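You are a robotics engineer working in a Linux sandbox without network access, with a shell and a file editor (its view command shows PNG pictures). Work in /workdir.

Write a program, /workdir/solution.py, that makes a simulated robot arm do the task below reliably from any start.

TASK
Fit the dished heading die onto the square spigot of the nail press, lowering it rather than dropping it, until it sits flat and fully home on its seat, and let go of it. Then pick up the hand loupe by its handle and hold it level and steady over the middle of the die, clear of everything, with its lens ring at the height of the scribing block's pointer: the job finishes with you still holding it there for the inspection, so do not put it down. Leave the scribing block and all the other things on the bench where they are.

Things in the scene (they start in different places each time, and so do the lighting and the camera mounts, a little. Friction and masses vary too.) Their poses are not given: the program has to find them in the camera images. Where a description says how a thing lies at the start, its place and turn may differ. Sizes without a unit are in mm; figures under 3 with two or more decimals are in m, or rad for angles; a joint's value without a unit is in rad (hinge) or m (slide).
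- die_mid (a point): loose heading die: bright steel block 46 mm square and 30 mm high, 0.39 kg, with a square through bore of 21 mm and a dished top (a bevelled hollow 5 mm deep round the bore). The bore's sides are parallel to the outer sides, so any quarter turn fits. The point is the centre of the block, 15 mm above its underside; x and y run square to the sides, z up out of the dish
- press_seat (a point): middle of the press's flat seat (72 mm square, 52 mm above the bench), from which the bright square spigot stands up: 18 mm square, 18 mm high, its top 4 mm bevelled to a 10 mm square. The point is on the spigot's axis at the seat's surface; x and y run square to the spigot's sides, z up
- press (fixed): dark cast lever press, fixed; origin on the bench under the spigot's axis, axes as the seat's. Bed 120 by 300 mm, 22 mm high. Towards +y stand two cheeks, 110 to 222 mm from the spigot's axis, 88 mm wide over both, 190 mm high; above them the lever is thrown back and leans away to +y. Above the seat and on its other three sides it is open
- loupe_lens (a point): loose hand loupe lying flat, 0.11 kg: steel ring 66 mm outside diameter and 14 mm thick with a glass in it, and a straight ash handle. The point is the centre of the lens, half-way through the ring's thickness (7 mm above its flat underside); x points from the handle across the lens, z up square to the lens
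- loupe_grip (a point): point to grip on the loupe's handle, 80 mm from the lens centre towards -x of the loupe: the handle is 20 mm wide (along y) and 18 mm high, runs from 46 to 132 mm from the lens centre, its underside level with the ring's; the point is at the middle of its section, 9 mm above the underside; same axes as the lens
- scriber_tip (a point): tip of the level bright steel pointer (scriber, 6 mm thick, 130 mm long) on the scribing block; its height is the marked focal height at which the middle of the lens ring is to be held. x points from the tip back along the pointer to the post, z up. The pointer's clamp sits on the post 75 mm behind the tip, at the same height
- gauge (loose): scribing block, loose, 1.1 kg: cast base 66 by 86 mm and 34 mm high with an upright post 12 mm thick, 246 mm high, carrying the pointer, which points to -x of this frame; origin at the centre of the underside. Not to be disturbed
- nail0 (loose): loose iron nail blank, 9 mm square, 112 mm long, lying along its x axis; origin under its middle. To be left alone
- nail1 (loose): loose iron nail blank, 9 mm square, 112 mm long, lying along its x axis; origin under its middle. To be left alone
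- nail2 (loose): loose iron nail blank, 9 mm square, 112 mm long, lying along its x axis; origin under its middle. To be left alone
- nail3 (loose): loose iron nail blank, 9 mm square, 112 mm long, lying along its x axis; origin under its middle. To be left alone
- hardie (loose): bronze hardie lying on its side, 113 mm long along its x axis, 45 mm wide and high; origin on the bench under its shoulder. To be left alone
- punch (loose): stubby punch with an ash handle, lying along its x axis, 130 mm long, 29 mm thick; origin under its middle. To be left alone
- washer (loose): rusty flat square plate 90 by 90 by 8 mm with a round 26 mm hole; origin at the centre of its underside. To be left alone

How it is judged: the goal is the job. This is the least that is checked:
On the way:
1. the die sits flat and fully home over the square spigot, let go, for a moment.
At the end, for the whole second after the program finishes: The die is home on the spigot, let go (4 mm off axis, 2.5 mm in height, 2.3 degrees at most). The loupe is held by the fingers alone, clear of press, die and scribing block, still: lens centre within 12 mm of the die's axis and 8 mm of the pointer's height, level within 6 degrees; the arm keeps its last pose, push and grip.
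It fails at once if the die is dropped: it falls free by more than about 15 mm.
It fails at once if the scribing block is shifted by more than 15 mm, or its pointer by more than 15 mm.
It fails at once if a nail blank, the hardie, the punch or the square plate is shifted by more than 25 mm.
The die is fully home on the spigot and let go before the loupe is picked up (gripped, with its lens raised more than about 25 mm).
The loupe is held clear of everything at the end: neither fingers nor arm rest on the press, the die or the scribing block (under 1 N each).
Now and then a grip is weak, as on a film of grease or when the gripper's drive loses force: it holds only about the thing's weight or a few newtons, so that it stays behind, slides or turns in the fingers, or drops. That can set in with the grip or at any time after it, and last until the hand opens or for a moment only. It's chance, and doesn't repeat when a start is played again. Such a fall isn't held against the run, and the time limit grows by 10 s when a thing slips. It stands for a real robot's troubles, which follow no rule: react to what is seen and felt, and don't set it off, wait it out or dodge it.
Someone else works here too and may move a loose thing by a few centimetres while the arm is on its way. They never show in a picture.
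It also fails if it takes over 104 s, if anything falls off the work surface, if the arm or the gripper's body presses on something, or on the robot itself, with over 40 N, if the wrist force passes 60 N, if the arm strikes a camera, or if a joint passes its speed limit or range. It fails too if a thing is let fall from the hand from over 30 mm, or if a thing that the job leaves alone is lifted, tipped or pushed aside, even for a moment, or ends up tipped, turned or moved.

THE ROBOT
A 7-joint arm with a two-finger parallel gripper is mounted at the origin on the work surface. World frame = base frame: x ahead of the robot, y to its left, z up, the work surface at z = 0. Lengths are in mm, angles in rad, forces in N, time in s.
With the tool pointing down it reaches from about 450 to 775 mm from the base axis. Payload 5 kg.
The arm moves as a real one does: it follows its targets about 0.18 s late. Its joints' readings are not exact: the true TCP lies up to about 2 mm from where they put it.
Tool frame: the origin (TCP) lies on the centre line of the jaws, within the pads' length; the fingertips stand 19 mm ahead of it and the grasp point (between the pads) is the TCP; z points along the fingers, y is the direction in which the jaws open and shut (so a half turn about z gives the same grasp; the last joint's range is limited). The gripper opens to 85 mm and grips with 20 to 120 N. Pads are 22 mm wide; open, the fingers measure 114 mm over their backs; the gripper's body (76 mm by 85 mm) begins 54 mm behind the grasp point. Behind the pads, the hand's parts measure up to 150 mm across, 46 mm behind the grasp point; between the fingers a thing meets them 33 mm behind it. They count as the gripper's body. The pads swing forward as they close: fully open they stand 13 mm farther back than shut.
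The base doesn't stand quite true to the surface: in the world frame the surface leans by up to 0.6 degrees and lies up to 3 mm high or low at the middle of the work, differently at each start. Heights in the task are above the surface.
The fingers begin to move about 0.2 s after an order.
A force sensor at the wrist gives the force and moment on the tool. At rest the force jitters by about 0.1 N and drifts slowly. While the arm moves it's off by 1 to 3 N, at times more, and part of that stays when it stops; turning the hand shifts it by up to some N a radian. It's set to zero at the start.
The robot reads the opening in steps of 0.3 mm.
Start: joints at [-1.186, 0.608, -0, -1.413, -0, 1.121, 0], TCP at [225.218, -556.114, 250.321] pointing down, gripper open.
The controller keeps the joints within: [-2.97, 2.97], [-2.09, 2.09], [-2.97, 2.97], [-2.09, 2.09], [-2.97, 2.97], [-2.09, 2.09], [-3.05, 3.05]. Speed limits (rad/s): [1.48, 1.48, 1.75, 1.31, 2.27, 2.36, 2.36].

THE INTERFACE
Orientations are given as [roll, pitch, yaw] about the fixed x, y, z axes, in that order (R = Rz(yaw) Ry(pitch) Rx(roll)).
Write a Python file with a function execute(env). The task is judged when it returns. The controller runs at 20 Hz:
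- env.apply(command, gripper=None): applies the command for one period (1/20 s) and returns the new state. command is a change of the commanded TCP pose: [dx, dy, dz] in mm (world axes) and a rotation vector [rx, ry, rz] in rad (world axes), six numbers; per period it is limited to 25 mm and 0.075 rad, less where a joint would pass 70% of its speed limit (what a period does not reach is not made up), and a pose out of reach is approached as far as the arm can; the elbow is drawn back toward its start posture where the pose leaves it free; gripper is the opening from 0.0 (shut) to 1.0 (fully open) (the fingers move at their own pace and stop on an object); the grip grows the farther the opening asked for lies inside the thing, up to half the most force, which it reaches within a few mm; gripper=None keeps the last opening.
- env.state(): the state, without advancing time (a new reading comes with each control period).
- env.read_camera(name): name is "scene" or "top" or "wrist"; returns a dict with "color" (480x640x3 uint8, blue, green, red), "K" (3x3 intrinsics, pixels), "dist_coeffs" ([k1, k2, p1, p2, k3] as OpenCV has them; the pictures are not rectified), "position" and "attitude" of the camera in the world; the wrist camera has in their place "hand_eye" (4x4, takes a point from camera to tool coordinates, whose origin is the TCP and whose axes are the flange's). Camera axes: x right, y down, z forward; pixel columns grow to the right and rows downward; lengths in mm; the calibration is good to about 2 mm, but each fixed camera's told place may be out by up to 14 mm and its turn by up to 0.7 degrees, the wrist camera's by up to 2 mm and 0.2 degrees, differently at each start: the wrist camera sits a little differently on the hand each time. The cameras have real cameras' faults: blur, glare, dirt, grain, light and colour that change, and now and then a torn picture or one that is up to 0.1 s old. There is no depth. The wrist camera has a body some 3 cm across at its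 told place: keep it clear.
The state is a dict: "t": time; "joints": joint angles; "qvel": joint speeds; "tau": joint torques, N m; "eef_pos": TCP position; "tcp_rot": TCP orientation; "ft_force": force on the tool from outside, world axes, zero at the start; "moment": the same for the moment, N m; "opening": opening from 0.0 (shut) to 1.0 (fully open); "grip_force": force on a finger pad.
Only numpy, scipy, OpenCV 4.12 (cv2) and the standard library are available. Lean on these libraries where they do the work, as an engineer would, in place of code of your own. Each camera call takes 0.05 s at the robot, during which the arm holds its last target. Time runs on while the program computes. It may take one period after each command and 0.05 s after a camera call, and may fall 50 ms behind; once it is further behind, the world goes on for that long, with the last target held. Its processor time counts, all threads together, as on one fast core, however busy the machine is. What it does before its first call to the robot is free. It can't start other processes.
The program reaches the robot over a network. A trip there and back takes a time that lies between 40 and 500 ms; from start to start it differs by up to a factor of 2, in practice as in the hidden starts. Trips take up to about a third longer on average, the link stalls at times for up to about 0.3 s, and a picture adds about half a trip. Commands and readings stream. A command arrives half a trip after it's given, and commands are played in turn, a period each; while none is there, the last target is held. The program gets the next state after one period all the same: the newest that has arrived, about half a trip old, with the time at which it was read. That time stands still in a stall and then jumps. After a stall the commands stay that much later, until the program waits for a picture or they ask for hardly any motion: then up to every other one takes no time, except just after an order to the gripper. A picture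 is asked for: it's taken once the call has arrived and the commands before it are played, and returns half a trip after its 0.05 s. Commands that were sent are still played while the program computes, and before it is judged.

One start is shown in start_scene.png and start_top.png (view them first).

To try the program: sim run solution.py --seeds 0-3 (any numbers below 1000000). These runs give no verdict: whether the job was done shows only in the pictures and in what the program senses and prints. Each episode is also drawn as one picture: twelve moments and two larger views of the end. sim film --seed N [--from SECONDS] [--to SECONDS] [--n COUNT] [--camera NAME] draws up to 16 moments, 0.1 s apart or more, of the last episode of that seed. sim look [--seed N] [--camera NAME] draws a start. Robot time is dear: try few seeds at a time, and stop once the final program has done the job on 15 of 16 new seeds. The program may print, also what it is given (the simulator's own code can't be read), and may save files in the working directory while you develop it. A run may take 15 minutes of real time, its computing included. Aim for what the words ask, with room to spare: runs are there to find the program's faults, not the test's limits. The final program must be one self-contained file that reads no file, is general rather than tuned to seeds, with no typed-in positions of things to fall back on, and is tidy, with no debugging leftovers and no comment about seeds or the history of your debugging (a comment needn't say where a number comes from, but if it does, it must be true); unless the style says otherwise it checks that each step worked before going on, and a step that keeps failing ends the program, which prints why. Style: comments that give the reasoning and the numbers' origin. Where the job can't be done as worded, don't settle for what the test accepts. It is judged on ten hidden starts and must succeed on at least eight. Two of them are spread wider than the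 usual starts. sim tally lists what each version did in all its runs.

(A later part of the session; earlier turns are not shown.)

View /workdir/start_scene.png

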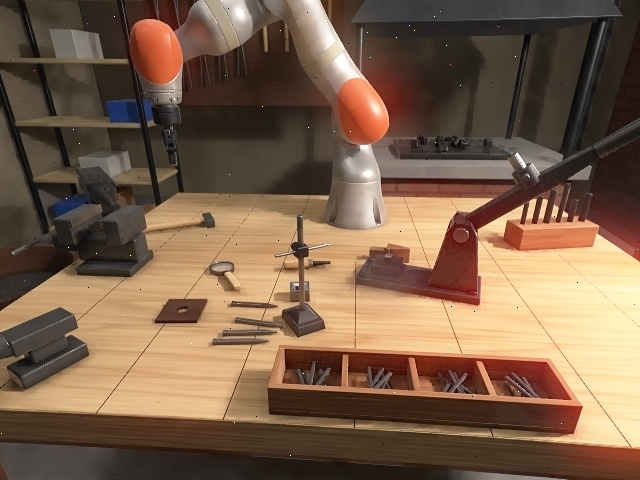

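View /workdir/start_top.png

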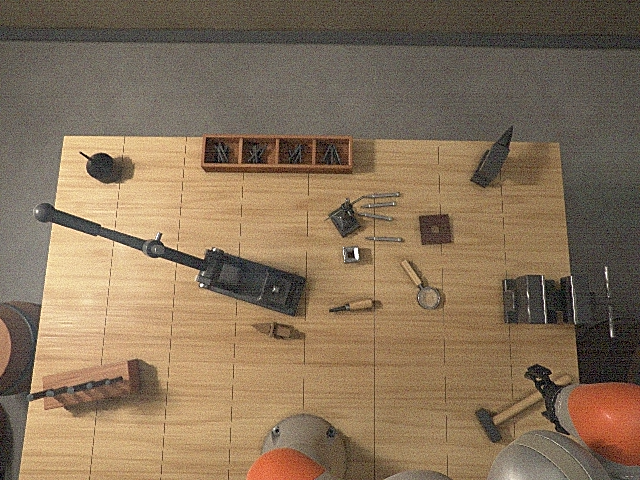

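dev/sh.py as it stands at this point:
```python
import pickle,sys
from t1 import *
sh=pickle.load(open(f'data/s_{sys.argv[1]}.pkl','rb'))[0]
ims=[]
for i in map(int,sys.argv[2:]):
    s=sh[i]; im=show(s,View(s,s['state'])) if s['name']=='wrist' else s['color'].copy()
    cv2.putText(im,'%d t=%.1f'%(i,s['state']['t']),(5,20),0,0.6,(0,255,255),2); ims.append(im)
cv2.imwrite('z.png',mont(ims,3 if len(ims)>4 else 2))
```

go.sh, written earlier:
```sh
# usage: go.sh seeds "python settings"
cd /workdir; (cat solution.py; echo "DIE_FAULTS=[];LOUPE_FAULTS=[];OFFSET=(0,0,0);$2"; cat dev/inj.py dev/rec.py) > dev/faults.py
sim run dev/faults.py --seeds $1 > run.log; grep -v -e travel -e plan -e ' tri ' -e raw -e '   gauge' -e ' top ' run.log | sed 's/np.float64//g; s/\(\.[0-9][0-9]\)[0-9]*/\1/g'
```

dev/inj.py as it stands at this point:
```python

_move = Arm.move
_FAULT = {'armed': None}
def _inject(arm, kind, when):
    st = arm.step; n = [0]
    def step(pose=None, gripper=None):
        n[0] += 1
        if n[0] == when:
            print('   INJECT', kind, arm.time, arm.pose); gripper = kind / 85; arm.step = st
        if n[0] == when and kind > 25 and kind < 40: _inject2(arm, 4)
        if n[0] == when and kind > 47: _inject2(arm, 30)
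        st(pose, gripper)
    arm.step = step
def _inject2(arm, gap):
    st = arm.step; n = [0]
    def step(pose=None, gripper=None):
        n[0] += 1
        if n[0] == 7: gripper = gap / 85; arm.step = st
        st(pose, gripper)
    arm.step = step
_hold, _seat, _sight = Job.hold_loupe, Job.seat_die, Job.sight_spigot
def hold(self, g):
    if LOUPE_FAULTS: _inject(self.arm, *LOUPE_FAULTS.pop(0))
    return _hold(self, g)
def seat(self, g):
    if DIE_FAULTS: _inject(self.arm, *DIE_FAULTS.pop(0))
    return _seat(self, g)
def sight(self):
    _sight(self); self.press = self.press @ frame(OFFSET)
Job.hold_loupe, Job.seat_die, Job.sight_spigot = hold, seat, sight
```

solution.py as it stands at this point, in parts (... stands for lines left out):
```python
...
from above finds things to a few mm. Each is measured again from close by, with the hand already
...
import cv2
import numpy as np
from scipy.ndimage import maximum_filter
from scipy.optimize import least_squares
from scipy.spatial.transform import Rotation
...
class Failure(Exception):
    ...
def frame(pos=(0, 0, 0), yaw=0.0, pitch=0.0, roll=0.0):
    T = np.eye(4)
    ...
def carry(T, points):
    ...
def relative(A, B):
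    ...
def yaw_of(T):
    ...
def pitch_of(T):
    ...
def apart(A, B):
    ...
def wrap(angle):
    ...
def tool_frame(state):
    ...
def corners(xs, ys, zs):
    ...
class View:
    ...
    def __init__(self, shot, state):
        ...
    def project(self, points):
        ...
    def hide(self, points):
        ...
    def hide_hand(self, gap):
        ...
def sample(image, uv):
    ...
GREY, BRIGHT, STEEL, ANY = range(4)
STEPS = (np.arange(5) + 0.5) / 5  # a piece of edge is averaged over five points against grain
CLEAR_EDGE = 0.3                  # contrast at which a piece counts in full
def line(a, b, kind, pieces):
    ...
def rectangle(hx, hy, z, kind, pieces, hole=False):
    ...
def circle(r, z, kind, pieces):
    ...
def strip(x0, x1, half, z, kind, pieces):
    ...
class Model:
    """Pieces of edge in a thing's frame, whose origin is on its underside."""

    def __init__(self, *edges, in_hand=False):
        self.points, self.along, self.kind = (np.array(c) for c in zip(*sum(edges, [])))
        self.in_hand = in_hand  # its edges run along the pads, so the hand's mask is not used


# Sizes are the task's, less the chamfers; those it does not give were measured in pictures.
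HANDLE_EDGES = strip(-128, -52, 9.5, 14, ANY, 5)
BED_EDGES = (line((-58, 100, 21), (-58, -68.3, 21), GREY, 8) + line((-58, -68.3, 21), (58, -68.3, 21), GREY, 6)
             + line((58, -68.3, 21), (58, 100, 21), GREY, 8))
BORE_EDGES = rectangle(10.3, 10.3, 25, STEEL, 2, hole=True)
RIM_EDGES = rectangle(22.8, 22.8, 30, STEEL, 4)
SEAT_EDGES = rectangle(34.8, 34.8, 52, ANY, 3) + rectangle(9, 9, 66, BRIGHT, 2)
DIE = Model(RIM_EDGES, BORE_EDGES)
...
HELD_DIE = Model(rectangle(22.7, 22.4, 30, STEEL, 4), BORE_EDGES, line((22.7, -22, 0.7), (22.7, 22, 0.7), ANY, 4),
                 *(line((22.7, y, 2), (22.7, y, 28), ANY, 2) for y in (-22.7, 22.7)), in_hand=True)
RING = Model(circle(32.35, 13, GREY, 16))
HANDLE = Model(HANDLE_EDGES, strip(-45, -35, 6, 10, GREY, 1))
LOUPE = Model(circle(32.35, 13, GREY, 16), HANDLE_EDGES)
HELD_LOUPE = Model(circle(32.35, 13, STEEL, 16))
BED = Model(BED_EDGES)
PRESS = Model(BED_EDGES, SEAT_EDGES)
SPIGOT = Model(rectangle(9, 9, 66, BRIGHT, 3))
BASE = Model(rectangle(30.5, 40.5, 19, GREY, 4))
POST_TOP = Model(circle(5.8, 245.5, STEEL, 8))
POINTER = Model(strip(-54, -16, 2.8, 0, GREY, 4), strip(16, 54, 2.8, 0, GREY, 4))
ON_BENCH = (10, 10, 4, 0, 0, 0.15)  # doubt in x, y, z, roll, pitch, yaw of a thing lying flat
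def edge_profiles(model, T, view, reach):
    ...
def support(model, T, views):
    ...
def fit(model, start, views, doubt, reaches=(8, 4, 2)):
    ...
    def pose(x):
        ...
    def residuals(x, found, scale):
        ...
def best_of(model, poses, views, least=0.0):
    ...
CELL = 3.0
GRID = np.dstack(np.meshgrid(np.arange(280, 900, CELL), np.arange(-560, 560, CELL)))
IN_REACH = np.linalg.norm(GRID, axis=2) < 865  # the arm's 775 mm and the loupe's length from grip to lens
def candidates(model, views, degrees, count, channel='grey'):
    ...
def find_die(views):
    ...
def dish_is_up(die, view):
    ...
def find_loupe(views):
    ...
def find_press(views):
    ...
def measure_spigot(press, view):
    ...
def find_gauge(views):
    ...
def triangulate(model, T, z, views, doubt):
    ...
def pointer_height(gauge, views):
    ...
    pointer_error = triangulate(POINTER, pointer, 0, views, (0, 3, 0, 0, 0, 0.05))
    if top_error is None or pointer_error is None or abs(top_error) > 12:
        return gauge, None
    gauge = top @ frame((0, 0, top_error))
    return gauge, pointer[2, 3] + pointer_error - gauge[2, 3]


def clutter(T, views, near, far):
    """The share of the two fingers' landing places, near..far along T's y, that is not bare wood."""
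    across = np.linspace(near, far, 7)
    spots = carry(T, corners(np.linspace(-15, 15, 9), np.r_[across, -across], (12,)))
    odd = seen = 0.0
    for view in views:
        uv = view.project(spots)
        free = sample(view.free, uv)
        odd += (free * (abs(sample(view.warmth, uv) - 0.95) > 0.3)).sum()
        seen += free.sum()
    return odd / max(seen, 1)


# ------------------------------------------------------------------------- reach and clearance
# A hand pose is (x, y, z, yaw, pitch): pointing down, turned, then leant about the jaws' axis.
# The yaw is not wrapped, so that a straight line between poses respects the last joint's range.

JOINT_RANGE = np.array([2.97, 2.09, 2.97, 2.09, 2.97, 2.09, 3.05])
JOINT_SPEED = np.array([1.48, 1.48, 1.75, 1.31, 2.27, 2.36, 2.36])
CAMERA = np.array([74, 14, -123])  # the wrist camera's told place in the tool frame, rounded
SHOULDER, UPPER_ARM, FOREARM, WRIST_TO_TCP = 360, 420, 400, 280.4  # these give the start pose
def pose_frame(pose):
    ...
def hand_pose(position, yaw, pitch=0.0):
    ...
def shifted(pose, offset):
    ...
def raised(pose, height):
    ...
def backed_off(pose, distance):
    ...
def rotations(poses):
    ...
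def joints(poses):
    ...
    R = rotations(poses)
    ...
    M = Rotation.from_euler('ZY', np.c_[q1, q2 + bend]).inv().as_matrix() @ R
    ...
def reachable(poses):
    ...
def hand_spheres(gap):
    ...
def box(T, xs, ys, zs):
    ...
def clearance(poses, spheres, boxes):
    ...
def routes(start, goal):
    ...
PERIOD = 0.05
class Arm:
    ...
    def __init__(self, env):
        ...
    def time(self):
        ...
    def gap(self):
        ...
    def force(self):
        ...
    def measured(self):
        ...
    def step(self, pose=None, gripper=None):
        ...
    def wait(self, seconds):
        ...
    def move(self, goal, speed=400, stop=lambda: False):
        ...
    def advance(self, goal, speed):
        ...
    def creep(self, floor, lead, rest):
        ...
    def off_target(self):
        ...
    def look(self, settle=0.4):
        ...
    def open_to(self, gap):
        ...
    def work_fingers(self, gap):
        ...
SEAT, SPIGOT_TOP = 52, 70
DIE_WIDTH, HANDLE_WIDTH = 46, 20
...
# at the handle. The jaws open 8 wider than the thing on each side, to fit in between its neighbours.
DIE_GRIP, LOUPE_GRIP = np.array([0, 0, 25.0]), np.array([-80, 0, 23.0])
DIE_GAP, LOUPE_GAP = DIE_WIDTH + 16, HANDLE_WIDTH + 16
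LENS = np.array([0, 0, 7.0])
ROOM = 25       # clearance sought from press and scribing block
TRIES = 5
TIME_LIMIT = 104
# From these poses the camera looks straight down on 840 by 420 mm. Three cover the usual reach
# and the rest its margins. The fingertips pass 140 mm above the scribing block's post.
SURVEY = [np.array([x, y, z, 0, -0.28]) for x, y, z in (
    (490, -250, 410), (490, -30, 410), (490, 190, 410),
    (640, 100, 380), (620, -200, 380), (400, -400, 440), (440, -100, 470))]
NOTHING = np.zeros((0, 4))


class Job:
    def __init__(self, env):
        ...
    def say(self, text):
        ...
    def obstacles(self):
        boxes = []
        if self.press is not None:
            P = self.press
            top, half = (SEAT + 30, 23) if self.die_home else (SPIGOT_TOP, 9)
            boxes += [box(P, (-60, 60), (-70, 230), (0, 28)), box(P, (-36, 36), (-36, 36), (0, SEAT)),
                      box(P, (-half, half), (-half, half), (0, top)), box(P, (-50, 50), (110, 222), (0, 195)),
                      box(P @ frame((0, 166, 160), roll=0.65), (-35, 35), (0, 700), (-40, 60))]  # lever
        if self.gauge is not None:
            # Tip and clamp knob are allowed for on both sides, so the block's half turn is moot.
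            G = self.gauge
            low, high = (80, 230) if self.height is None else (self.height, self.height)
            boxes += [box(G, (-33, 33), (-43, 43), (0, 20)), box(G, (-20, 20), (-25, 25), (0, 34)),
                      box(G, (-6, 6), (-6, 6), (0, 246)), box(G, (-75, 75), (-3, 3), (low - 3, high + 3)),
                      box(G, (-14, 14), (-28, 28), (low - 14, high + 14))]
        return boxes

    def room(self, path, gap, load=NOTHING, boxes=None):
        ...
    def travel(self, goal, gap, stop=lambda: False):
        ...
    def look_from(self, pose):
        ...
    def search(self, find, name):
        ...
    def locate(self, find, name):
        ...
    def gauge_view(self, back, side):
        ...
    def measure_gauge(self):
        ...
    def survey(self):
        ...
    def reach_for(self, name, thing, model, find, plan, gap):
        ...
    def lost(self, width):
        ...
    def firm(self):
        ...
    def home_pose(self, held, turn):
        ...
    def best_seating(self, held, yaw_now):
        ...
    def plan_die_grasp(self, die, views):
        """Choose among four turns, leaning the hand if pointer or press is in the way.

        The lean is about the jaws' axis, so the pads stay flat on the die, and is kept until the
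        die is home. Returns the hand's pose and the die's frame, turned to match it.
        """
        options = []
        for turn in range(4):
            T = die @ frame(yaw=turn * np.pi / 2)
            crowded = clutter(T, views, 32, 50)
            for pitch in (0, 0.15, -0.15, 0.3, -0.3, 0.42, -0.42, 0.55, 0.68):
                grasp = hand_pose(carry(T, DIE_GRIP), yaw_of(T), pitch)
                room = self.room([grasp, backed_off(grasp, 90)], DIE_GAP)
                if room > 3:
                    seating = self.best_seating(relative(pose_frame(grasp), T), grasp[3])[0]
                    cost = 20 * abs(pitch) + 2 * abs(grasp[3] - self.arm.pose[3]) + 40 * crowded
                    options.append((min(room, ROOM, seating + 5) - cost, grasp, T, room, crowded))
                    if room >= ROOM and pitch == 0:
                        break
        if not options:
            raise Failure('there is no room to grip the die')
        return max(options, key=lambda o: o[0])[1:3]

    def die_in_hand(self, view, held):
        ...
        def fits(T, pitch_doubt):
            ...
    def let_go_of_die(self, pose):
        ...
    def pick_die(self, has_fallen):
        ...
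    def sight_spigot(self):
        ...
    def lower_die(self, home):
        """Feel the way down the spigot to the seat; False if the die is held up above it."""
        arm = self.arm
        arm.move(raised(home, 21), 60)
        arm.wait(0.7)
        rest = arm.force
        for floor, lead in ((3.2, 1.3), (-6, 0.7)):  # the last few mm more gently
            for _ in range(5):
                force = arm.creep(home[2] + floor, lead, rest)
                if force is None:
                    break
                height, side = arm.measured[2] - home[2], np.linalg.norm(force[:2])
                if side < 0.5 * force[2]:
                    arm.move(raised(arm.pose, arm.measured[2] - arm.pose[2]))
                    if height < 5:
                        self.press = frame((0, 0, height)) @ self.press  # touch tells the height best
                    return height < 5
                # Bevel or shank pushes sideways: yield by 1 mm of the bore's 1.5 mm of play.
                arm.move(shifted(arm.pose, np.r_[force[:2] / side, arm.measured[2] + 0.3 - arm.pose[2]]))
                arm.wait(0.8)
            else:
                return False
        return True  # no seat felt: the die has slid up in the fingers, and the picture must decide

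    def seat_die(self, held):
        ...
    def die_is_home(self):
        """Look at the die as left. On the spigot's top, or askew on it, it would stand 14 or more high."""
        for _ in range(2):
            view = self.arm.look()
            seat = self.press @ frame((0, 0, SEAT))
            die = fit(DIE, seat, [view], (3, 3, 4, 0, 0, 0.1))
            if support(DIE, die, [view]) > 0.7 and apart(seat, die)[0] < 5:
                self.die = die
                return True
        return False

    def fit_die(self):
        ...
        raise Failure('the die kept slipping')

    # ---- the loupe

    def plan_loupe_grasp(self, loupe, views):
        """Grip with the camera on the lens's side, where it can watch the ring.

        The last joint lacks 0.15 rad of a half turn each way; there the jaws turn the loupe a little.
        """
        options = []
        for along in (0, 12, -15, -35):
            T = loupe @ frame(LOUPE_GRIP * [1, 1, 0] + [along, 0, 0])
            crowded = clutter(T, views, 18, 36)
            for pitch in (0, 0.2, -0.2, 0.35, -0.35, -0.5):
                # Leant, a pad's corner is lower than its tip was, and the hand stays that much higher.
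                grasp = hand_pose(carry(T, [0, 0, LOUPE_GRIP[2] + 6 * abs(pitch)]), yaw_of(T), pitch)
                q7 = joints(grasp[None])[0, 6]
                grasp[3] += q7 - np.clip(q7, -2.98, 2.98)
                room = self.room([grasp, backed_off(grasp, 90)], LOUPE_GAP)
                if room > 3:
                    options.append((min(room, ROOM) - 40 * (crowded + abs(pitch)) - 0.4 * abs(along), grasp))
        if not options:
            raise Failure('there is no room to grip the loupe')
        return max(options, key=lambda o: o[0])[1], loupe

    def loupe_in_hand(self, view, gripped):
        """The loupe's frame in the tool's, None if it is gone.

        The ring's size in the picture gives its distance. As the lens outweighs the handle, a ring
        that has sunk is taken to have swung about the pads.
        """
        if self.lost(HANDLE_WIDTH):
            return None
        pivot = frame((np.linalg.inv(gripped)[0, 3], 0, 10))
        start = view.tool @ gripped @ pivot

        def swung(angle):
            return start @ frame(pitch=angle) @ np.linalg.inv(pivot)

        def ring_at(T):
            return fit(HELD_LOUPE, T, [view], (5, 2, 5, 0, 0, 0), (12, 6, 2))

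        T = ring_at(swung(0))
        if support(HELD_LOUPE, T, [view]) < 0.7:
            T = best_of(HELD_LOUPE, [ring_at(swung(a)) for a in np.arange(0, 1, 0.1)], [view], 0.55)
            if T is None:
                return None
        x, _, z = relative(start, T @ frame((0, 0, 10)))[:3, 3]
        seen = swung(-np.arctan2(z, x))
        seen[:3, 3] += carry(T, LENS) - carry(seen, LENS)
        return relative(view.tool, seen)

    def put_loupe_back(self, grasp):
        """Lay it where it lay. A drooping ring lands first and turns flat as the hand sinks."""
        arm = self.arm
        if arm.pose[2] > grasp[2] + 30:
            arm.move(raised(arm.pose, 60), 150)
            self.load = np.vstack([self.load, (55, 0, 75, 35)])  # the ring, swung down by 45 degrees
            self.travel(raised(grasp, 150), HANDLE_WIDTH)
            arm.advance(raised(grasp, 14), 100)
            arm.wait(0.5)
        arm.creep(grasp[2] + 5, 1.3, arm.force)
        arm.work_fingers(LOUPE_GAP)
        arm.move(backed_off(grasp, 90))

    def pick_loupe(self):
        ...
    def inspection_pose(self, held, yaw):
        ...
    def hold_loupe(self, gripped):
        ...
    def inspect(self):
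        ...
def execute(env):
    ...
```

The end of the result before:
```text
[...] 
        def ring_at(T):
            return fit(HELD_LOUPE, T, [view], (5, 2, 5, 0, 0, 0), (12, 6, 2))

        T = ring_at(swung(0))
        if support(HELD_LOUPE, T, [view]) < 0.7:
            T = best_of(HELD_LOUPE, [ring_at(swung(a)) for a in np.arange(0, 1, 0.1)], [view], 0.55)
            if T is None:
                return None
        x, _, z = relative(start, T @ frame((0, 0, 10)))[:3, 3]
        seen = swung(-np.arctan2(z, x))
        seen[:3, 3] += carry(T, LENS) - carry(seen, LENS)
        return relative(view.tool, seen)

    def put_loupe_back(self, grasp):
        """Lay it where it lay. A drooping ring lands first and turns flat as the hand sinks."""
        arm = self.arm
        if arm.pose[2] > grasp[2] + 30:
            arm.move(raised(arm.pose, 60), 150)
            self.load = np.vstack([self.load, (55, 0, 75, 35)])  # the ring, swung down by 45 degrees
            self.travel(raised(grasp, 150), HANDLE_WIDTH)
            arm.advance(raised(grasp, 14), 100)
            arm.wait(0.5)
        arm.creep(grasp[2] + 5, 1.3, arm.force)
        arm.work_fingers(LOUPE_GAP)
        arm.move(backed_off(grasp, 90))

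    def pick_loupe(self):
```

```bash
cd /workdir; python3 - <<'E'
exec(open('dev/ed.py').read())
B("def clutter","# ------------------------------------------------------------------------- reach",'''def clutter(T, views, near, far, loupe=None):
    """The share of the two fingers' landing places, near..far along T's y, that is not bare bench.

    Things differ from the bench in colour, except for the loupe's handle, which is known by its pose.
    """
    across = np.linspace(near, far, 7)
    spots = carry(T, corners(np.linspace(-15, 15, 9), np.r_[across, -across], (12,)))
    handle = False
    if loupe is not None:
        handle = (abs(carry(np.linalg.inv(loupe), spots)[:, :2] - [-89, 0]) < [46, 13]).all(axis=1)
    odd = seen = 0.0
    for view in views:
        uv = view.project(spots)
        free = sample(view.free, uv)
        odd += (free * ((abs(sample(view.warmth, uv) - 0.95) > 0.3) | handle)).sum()
        seen += free.sum()
    return odd / max(seen, 1)


''')
R("clutter(T, views, 32, 50)","clutter(T, views, 32, 50, self.loupe)")
R("grasp, T, room, crowded))","grasp, T))")
R("key=lambda o: o[0])[1:3]","key=lambda o: o[0])[1:]")
R('''            arm.advance(raised(grasp, 14), 100)
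''','''            arm.move(raised(grasp, 14), 100, lambda: arm.force[2] > 15)
''')
R('''        for _ in range(2):
            view = self.arm.look()
''','''        for rise in (0, 25):
            self.arm.move(backed_off(self.arm.pose, rise))
            view = self.arm.look()
''')
R('''# From these poses the camera looks straight down on 840 by 420 mm. Three cover the usual reach
# and the rest its margins. The fingertips pass 140 mm above the scribing block's post.''','''# From these poses the camera looks straight down on about 890 by 430 mm. Three cover the bench in
# front of the robot, the rest its margins. The fingertips pass over 100 mm above the block's post.''')
R("# Sizes are the task's, less the chamfers; those it does not give were measured in pictures.","# Sizes are the task's, less what the chamfers take off the outline; those it does not give were\n# measured in pictures. Size sets distance, so die, seat and ring were checked against touch.")
R("The last joint lacks 0.15 rad of a half turn each way; there the jaws turn the loupe a little.","The last joint is used to 2.98, 0.16 short of a half turn; past that the jaws turn the loupe.\n        Another place on the handle, or a lean, is taken only if it gains room or reach.")
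R("(-40, 60))]  # lever","(-40, 60))]")
R('''            P = self.press
''','''            P = self.press  # bed, seat, spigot or die, cheeks, and the lever as estimated from pictures
''')
R('''        die is home. Returns the hand's pose and the die's frame, turned to match it.
''','''        die is home. Lean, turning and clutter are priced in mm of clearance. Returns the hand's
        pose and the die's frame, turned to match it.
''')
R("        arm.wait(0.7)\n        rest","        arm.wait(0.7)  # the sensor is only true at rest\n        rest")
R("  # the last few mm more gently","  # at most 45 N, and 25 N on the seat")
W()
E
python3 -m pyflakes solution.py; sed -n '/def pick_loupe/,$p' solution.py
(sed 's/-2.98, 2.98/-2.74, 2.74/' solution.py; cat dev/rec.py) > dev/try.py; sim run dev/try.py --seeds 9
```

```text
    def pick_loupe(self):
        """Grip the loupe and lift it; return its frame in the tool's (None if that failed) and the grasp."""
        arm = self.arm
        self.loupe, grasp, _ = self.reach_for('loupe', self.loupe, LOUPE, find_loupe, self.plan_loupe_grasp,
                                              LOUPE_GAP)
        arm.work_fingers(HANDLE_WIDTH - 16)
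        # It still lies flat, squared up by the jaws: the reference for level.
        view = arm.look(0)
        grip = relative(self.loupe, pose_frame(grasp))[:3, 3]
        flat = fit(HELD_LOUPE, frame(grasp[:3], grasp[3]) @ frame(-grip), [view], (5, 4, 3, 0, 0, 0), (16, 6, 2))
        if not self.lost(HANDLE_WIDTH) and support(HELD_LOUPE, flat, [view]) > 0.6:
            gripped = relative(view.tool, flat)
            arm.move(raised(grasp, 14), 60)
            held = self.loupe_in_hand(arm.look(), gripped)
            if held is not None and apart(held, gripped)[0] < 3.5 and self.firm():
                arm.move(backed_off(grasp, 90))
                return gripped, grasp
        self.say('the loupe did not come up firmly')
        self.put_loupe_back(grasp)
        return None, grasp

    def inspection_pose(self, held, yaw):
        lens = frame(np.r_[self.die[:2, 3], self.press[2, 3] + self.height], yaw)
        tool = lens @ frame(-LENS) @ np.linalg.inv(held)
        return np.r_[tool[:3, 3], yaw + wrap(yaw_of(tool) - yaw), pitch_of(tool)]

    def hold_loupe(self, gripped):
        """Bring the lens over the die; True once pictures a second apart show it steady there."""
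        arm, held = self.arm, gripped
        self.load = np.c_[carry(held, [[0, 0, 7], [-50, 0, 9], [-115, 0, 9]]), [35, 20, 20]]
        poses = [self.inspection_pose(held, yaw) for yaw in np.arange(-3, 3.1, 0.2)]
        goal = max(poses, key=lambda p: min(self.room([p, p], HANDLE_WIDTH, self.load), 2 * ROOM)
                   - 5 * abs(p[3] - arm.pose[3]))
        self.travel(goal, HANDLE_WIDTH, lambda: self.lost(HANDLE_WIDTH))
        doubts, before = 0, None
        for _ in range(10):
            seen = self.loupe_in_hand(arm.look(0.4 if before is None else 0.9), gripped)
            if self.lost(HANDLE_WIDTH):
                break
            # The hand can make up for a droop that has stopped. A large one, or a weak grip, calls
            # for a fresh grip if two pictures agree and the 30 s that it takes are left.
            slipping = seen is None or apart(seen, gripped)[1] > 0.25 or not self.firm()
            if seen is None or (slipping and arm.time < TIME_LIMIT - 30):
                doubts, before = doubts + 1, None
                if doubts == 2:
                    break
            elif apart(seen, held)[0] > 2.5:
                held, before = seen, None
                self.travel(self.inspection_pose(held, goal[3]), HANDLE_WIDTH)
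            elif before is not None and apart(seen, before)[0] < 0.6:
                return True
            else:
                before = seen
        return False

    def inspect(self):
        arm = self.arm
        for _ in range(TRIES):
            gripped, grasp = self.pick_loupe()
            if gripped is None:
                continue
            if self.hold_loupe(gripped):
                self.say('the loupe is held level and steady over the die')
                return
            self.say('the loupe slipped in the fingers')
            if self.lost(HANDLE_WIDTH):
                self.load = NOTHING
                arm.open_to(LOUPE_GAP)
                self.loupe = self.search(find_loupe, 'loupe')
            else:
                self.put_loupe_back(grasp)
                self.load = NOTHING
        raise Failure('the loupe kept slipping')


def execute(env):
    job = Job(env)
    try:
        job.survey()
        job.fit_die()
        job.inspect()
    except Failure as why:
        job.say(f'stopped: {why}')
seed 9: ran (56.86 s, 1.1 s of it while the program computed)
  peaks (forces smoothed over 0.04 s; joint_speed as a share of its limit): {'wrist_N': 15.35, 'joint_speed': 0.44}; upsets: ['die was moved 22 mm at 13.8 s']
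  printed:
      9.9 s  all found; the pointer is 165.1 mm above the bench
     38.5 s  the die is home and let go
     55.1 s  the loupe is held level and steady over the die
    tag 75466 pictures 20
seed 9 drawn, picture: /workdir/pics/film_44_9.png
1 run
```

```bash
cd /workdir; sed -i 's/if n\[0\] == when and kind > 25 and kind < 40/if n[0] == when and kind < 40/; s/if n\[0\] == 7: gripper/if n[0] == 12: gripper/' dev/inj.py; cat >> dev/inj.py <<'E'
_lih = Job.loupe_in_hand
def lih(self, view, g):
    r = _lih(self, view, g)
    if r is not None: print('   droop', apart(r, g), 'hand pitch', self.arm.pose[4])
    return r
Job.loupe_in_hand = lih
E
sh dev/go.sh 4 "LOUPE_FAULTS=[(19.92,5)]"; python3 - <<'E'
import pickle,cv2
s=pickle.load(open('/workdir/data/s_75701.pkl','rb'))[0][-1]['color']
cv2.imwrite('/workdir/z.png',cv2.resize(s[110:310,280:480],None,fx=4.5,fy=4.5,interpolation=cv2.INTER_CUBIC))
E
```

View /workdir/z.png

```text
seed 4: stopped at 56.20 s: the force at the wrist passed 60 N (56.2 s, 1.08 s of it while the program computed)
  peaks (forces smoothed over 0.04 s; joint_speed as a share of its limit): {'wrist_N': 64.56, 'joint_speed': 0.52}
  printed:
     10.7 s  all found; the pointer is 192.8 mm above the bench
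     37.9 s  the die is home and let go
       droop ((1.15), 0.01) hand pitch 0.0
       INJECT 19.92 49.04 [ 540.08 -341.82  118.41    1.82    0.  ]
       droop ((32.69), 0.40) hand pitch 0.00
       droop ((32.99), 0.41) hand pitch 0.00
     52.6 s  the loupe slipped in the fingers
    tag 75701 pictures 18
1 run
```

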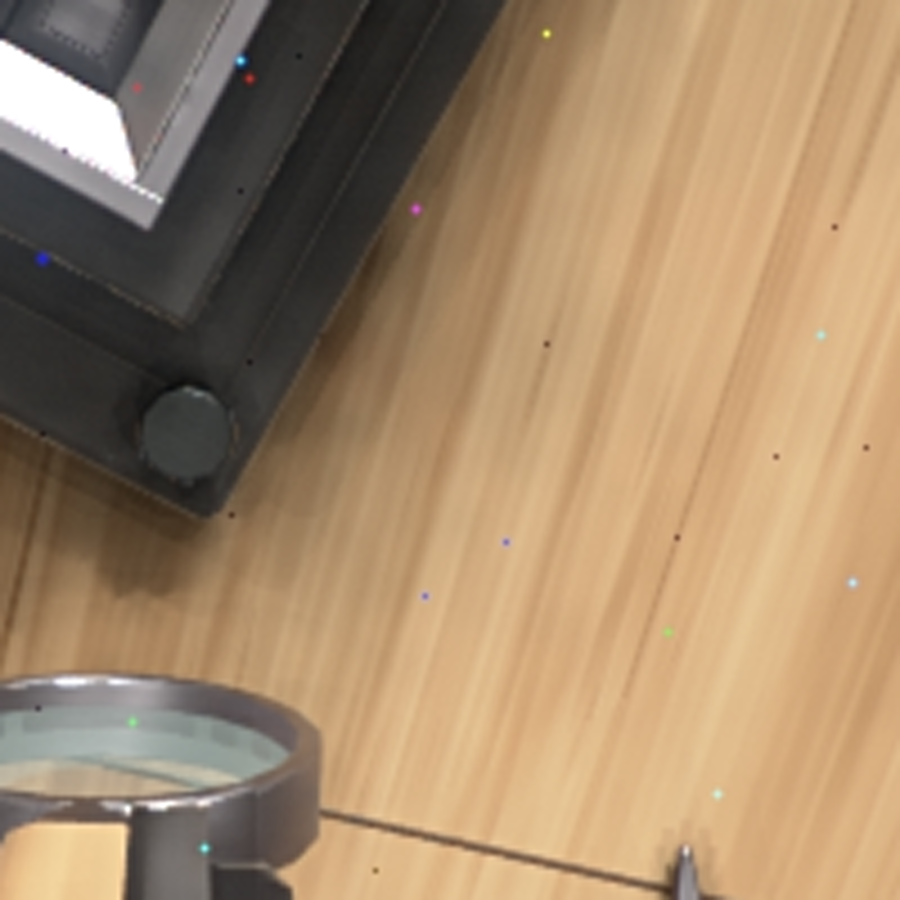

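```bash
cd /workdir; sim film --seed 4 --from 49 --to 56.2 --n 12 --camera wrist; python3 dev/sh.py 75701 16 17; python3 - <<'E'
import pickle,numpy as np
np.set_printoptions(precision=2,suppress=True,linewidth=150)
sh,log=pickle.load(open('/workdir/data/s_75701.pkl','rb'))
for c,g,s in log[::2]:
    if 48.9<s['t']<51.5 or s['t']>55.3: print(round(s['t'],2),s['eef_pos'][2].round(1),round(s['opening']*85,1),round(s['grip_force'],1),s['ft_force'],s['moment'])
E
```

```text
picture: /workdir/pics/part_2_4.png
48.94 70.9 18.5 58.6 [ 2.42  0.74 -1.47] [-0.02 -0.05  0.02]
49.04 85.6 18.5 58.6 [ 1.54  1.36 -0.54] [-0.01 -0.04  0.01]
49.13 97.9 18.5 58.6 [1.81 1.52 0.1 ] [-0.01 -0.06  0.02]
49.22 106.4 18.5 58.6 [1.4  0.98 0.26] [-0.02 -0.05  0.02]
49.34 112.9 18.5 58.6 [ 1.51 -0.38 -0.72] [-0.08 -0.06  0.02]
49.42 115.3 18.5 58.6 [ 0.8  -0.64  0.12] [-0.1  -0.06  0.01]
49.52 118.3 18.5 58.6 [ 2.53 -1.69 -1.21] [-0.09 -0.06  0.02]
49.64 122.8 19.8 0.2 [ 2.06 -1.81 -1.77] [-0.05 -0.04  0.01]
49.73 127.2 19.8 1.0 [ 1.26  1.11 -3.12] [0.11 0.04 0.03]
49.83 132.5 19.8 2.2 [ 0.51 -0.95  2.73] [-0.31 -0.02  0.03]
49.94 140.0 19.8 0.8 [ 1.26 -0.48 -1.63] [ 0.01 -0.    0.02]
50.03 146.5 19.8 0.1 [ 0.5 -0.8 -0.8] [-0.   -0.04  0.02]
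50.1 151.5 19.8 0.7 [-0.45 -0.88 -0.56] [-0.03 -0.04  0.01]
50.23 161.1 17.1 58.5 [ 0.72 -0.47 -0.05] [ 0.04 -0.02  0.02]
50.32 168.2 16.9 58.4 [-0.51  1.11 -1.23] [ 0.05 -0.04  0.01]
50.43 177.1 16.9 58.4 [ 1.    0.34 -3.24] [ 0.06 -0.02  0.01]
50.54 184.9 16.9 58.5 [ 1.99  0.05 -0.54] [ 0.07 -0.04  0.02]
50.64 191.7 16.9 58.5 [ 2.04  1.5  -2.3 ] [ 0.09 -0.02  0.02]
50.74 197.6 16.9 58.5 [ 0.83  0.21 -0.78] [ 0.07 -0.01  0.01]
50.84 202.6 16.9 58.5 [ 1.36  1.48 -0.68] [ 0.1  -0.04  0.02]
50.94 206.8 16.9 58.5 [ 1.3   1.55 -0.81] [ 0.11 -0.02  0.01]
51.04 209.7 16.9 58.6 [ 2.22  1.22 -0.53] [ 0.12 -0.03  0.02]
55.33 183.1 16.9 58.6 [ 1.24 -0.22 -0.46] [-0.01 -0.03  0.01]
55.41 180.0 16.9 58.5 [ 1.05  0.11 -0.77] [-0.02 -0.03  0.02]
55.52 177.0 16.9 58.4 [ 0.95 -0.8  -1.31] [-0.04 -0.03  0.02]
55.6 175.9 16.9 58.5 [ 1.27  0.12 -0.9 ] [-0.01 -0.03  0.02]
55.72 174.1 16.9 58.6 [ 0.94  0.54 -0.71] [ 0.03 -0.03  0.02]
55.8 172.0 16.9 58.6 [ 0.7   0.65 -0.57] [ 0.04 -0.03  0.02]
55.92 167.6 16.9 58.6 [1.12 0.94 0.02] [ 0.05 -0.04  0.02]
56.01 162.9 16.9 58.6 [ 0.83  0.63 -0.9 ] [ 0.03 -0.02  0.01]
```

View /workdir/pics/part_2_4.png

View /workdir/z.png

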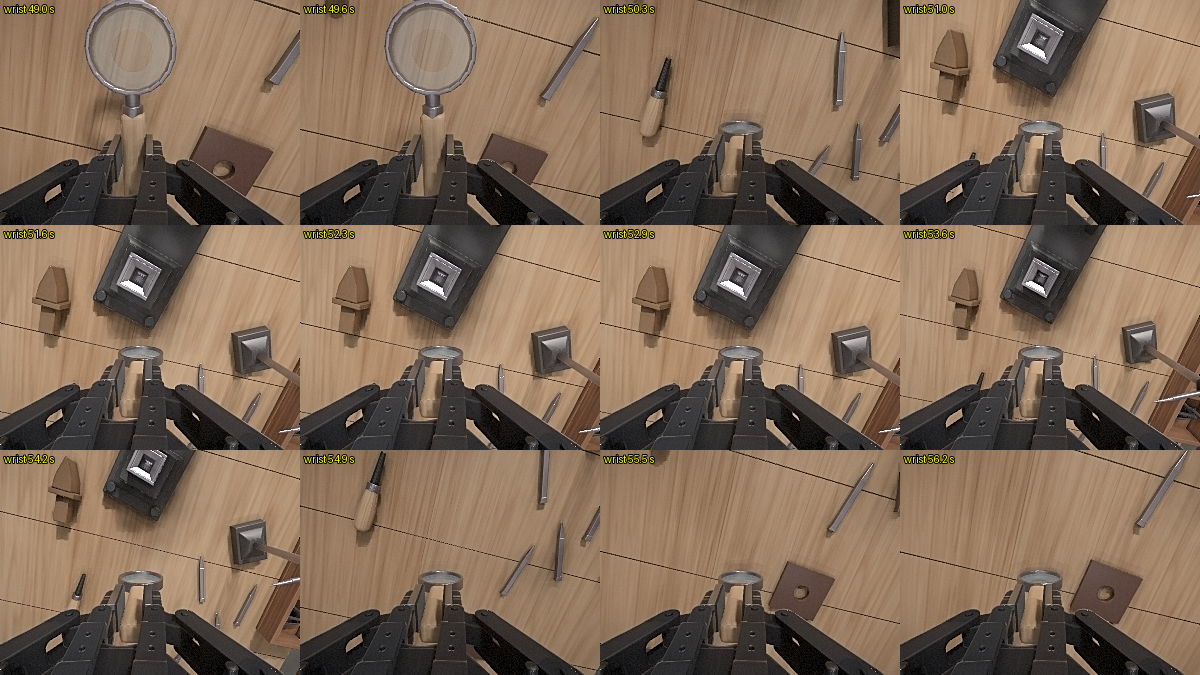

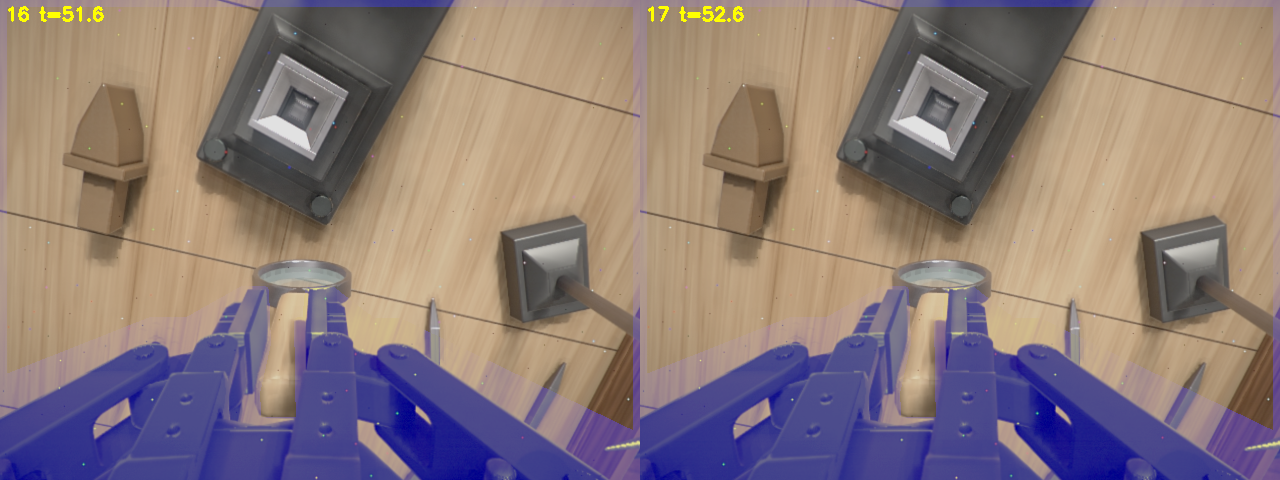

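```bash
cd /workdir; python3 - <<'E'
exec(open('dev/ed.py').read())
R('''        if support(HELD_LOUPE, T, [view]) < 0.7:
            T = best_of(HELD_LOUPE, [ring_at(swung(a)) for a in np.arange(0, 1, 0.1)], [view], 0.55)
''','''        if support(HELD_LOUPE, T, [view]) < 0.75:
            T = best_of(HELD_LOUPE, [ring_at(swung(a)) for a in (0.1, 0.2, 0.3)], [view], 0.72)
''')
R('''"""The loupe's frame in the tool's, None if it is gone.

        The ring's''','''"""The loupe's frame in the tool's, None if it is gone or has swung far down.

        The ring's''')
B("    def put_loupe_back","    def pick_loupe",'''    def let_go_of_loupe(self, grasp):
        arm = self.arm
        arm.creep(grasp[2] + 5, 1.3, arm.force)
        arm.work_fingers(LOUPE_GAP)
        arm.move(backed_off(arm.pose, 85))

    def way_down(self, grasp):
        """A path that lays the loupe where it lay, either way round, and its frame there.

        It may hang at any angle, up to 165 mm long, and would jam if pushed straight down. So the
        hand leans to lift the ring forward, and draws back as it sinks, which turns the loupe flat.
        """
        for lean in (-0.8, -0.55, -0.3, 0):
            for T in (self.loupe, self.loupe @ frame((-99, 0, 0), np.pi)):
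                end = hand_pose(carry(T, LOUPE_GRIP + [-20, 0, 14]), yaw_of(T))
                low = np.r_[raised(end, 40)[:4], lean]
                high = shifted(low, carry(frame(yaw=end[3]), [110, 0, 85]))
                way = [raised(high, 100), high, low, end]
                if self.room(way, LOUPE_GAP) > 10:
                    return way, T
        return [raised(grasp, 240), raised(grasp, 14)], self.loupe

    def put_loupe_back(self, grasp):
        arm = self.arm
        way, self.loupe = self.way_down(grasp)
        arm.move(raised(arm.pose, 100), 200)
        self.load = np.vstack([self.load, (0, 0, 70, 30), (0, 0, 130, 36), (65, 0, 85, 45)])  # as it may hang
        self.travel(way[0], HANDLE_WIDTH)
        for pose in way[1:]:
            if not arm.move(pose, 110, lambda: np.linalg.norm(arm.force) > 25):
                break
        arm.wait(0.5)
        self.let_go_of_loupe(grasp)

''')
R('''        self.say('the loupe did not come up firmly')
        self.put_loupe_back(grasp)''','''        self.say('the loupe did not come up firmly')
        self.let_go_of_loupe(grasp)''')
W()
E
sh dev/go.sh 4 "LOUPE_FAULTS=[(19.92,5)]"; sh dev/go.sh 8 "LOUPE_FAULTS=[(19.92,12)]"; sim film --seed 4 --from 52 --to 68 --n 16
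```

```text
seed 4: ran (90.72 s, 1.17 s of it while the program computed)
  peaks (forces smoothed over 0.04 s; joint_speed as a share of its limit): {'wrist_N': 21.18, 'joint_speed': 0.52}
  printed:
     10.8 s  all found; the pointer is 192.8 mm above the bench
     37.9 s  the die is home and let go
       droop ((1.09), 0.01) hand pitch 0.0
       INJECT 19.92 48.99 [ 540.07 -341.82  118.3     1.82    0.  ]
     52.4 s  the loupe slipped in the fingers
       droop ((0.12), 0.00) hand pitch 0.0
       droop ((0.36), 0.00) hand pitch -0.00
       droop ((0.38), 0.00) hand pitch -0.00
     88.8 s  the loupe is held level and steady over the die
    tag 75701 pictures 25
1 run
seed 8: ran (63.48 s, 1.04 s of it while the program computed)
  peaks (forces smoothed over 0.04 s; joint_speed as a share of its limit): {'wrist_N': 21.62, 'joint_speed': 0.49}; upsets: ['die was moved 16 mm at 16.1 s']
  printed:
     10.4 s  all found; the pointer is 164.3 mm above the bench
     38.0 s  the die is home and let go
       droop ((0.46), 0.00) hand pitch 0.0
       INJECT 19.92 47.6 [ 360.38 -226.33  221.88   -0.5     0.  ]
     49.5 s  the loupe slipped in the fingers
     61.7 s  stopped: there is no room to grip the loupe
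    tag 75638 pictures 24
1 run
picture: /workdir/pics/part_3_4.png
```

View /workdir/pics/part_3_4.png

```bash
cd /workdir; sim film --seed 8 --from 46 --to 63 --n 16; grep -A28 'seed 8' all.log | head -0
```

View /workdir/pics/part_4_8.png

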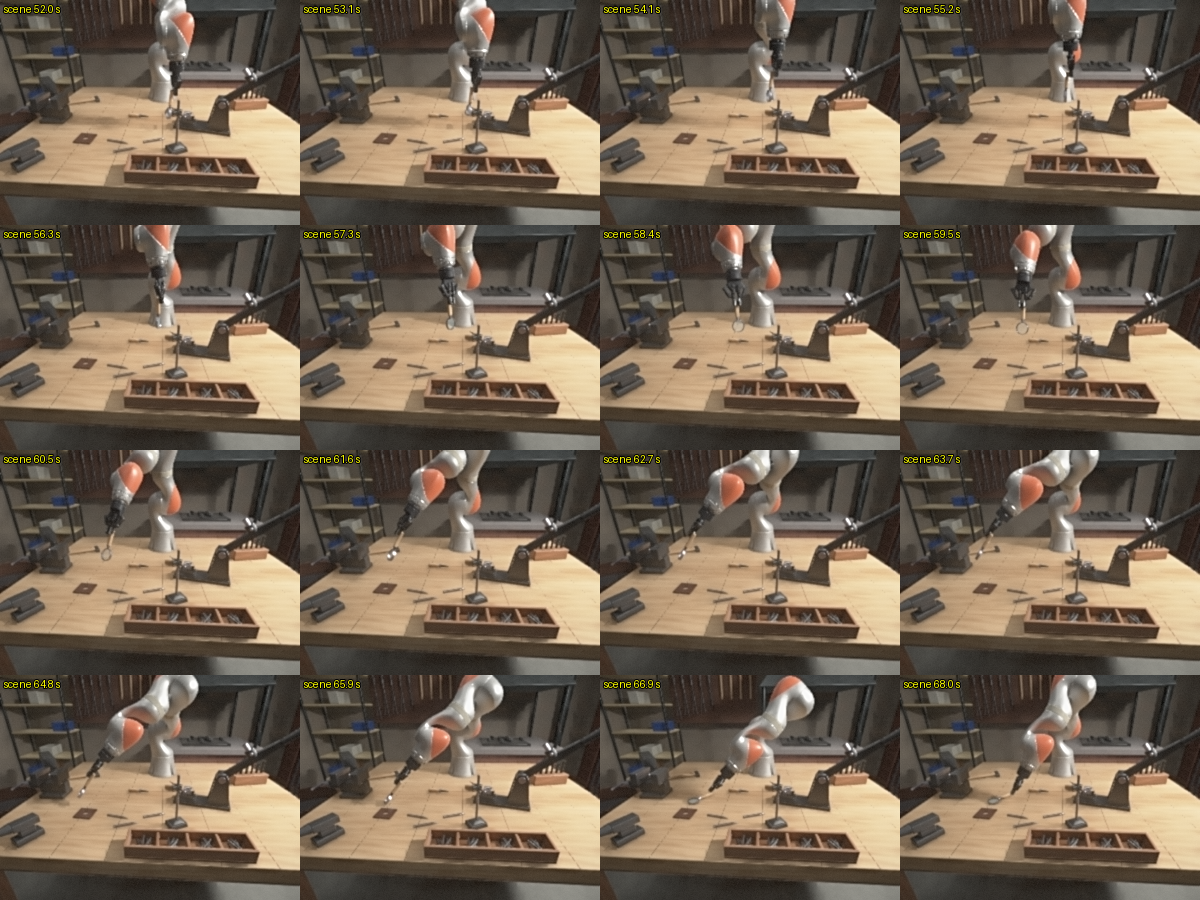

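```text
picture: /workdir/pics/part_4_8.png
```

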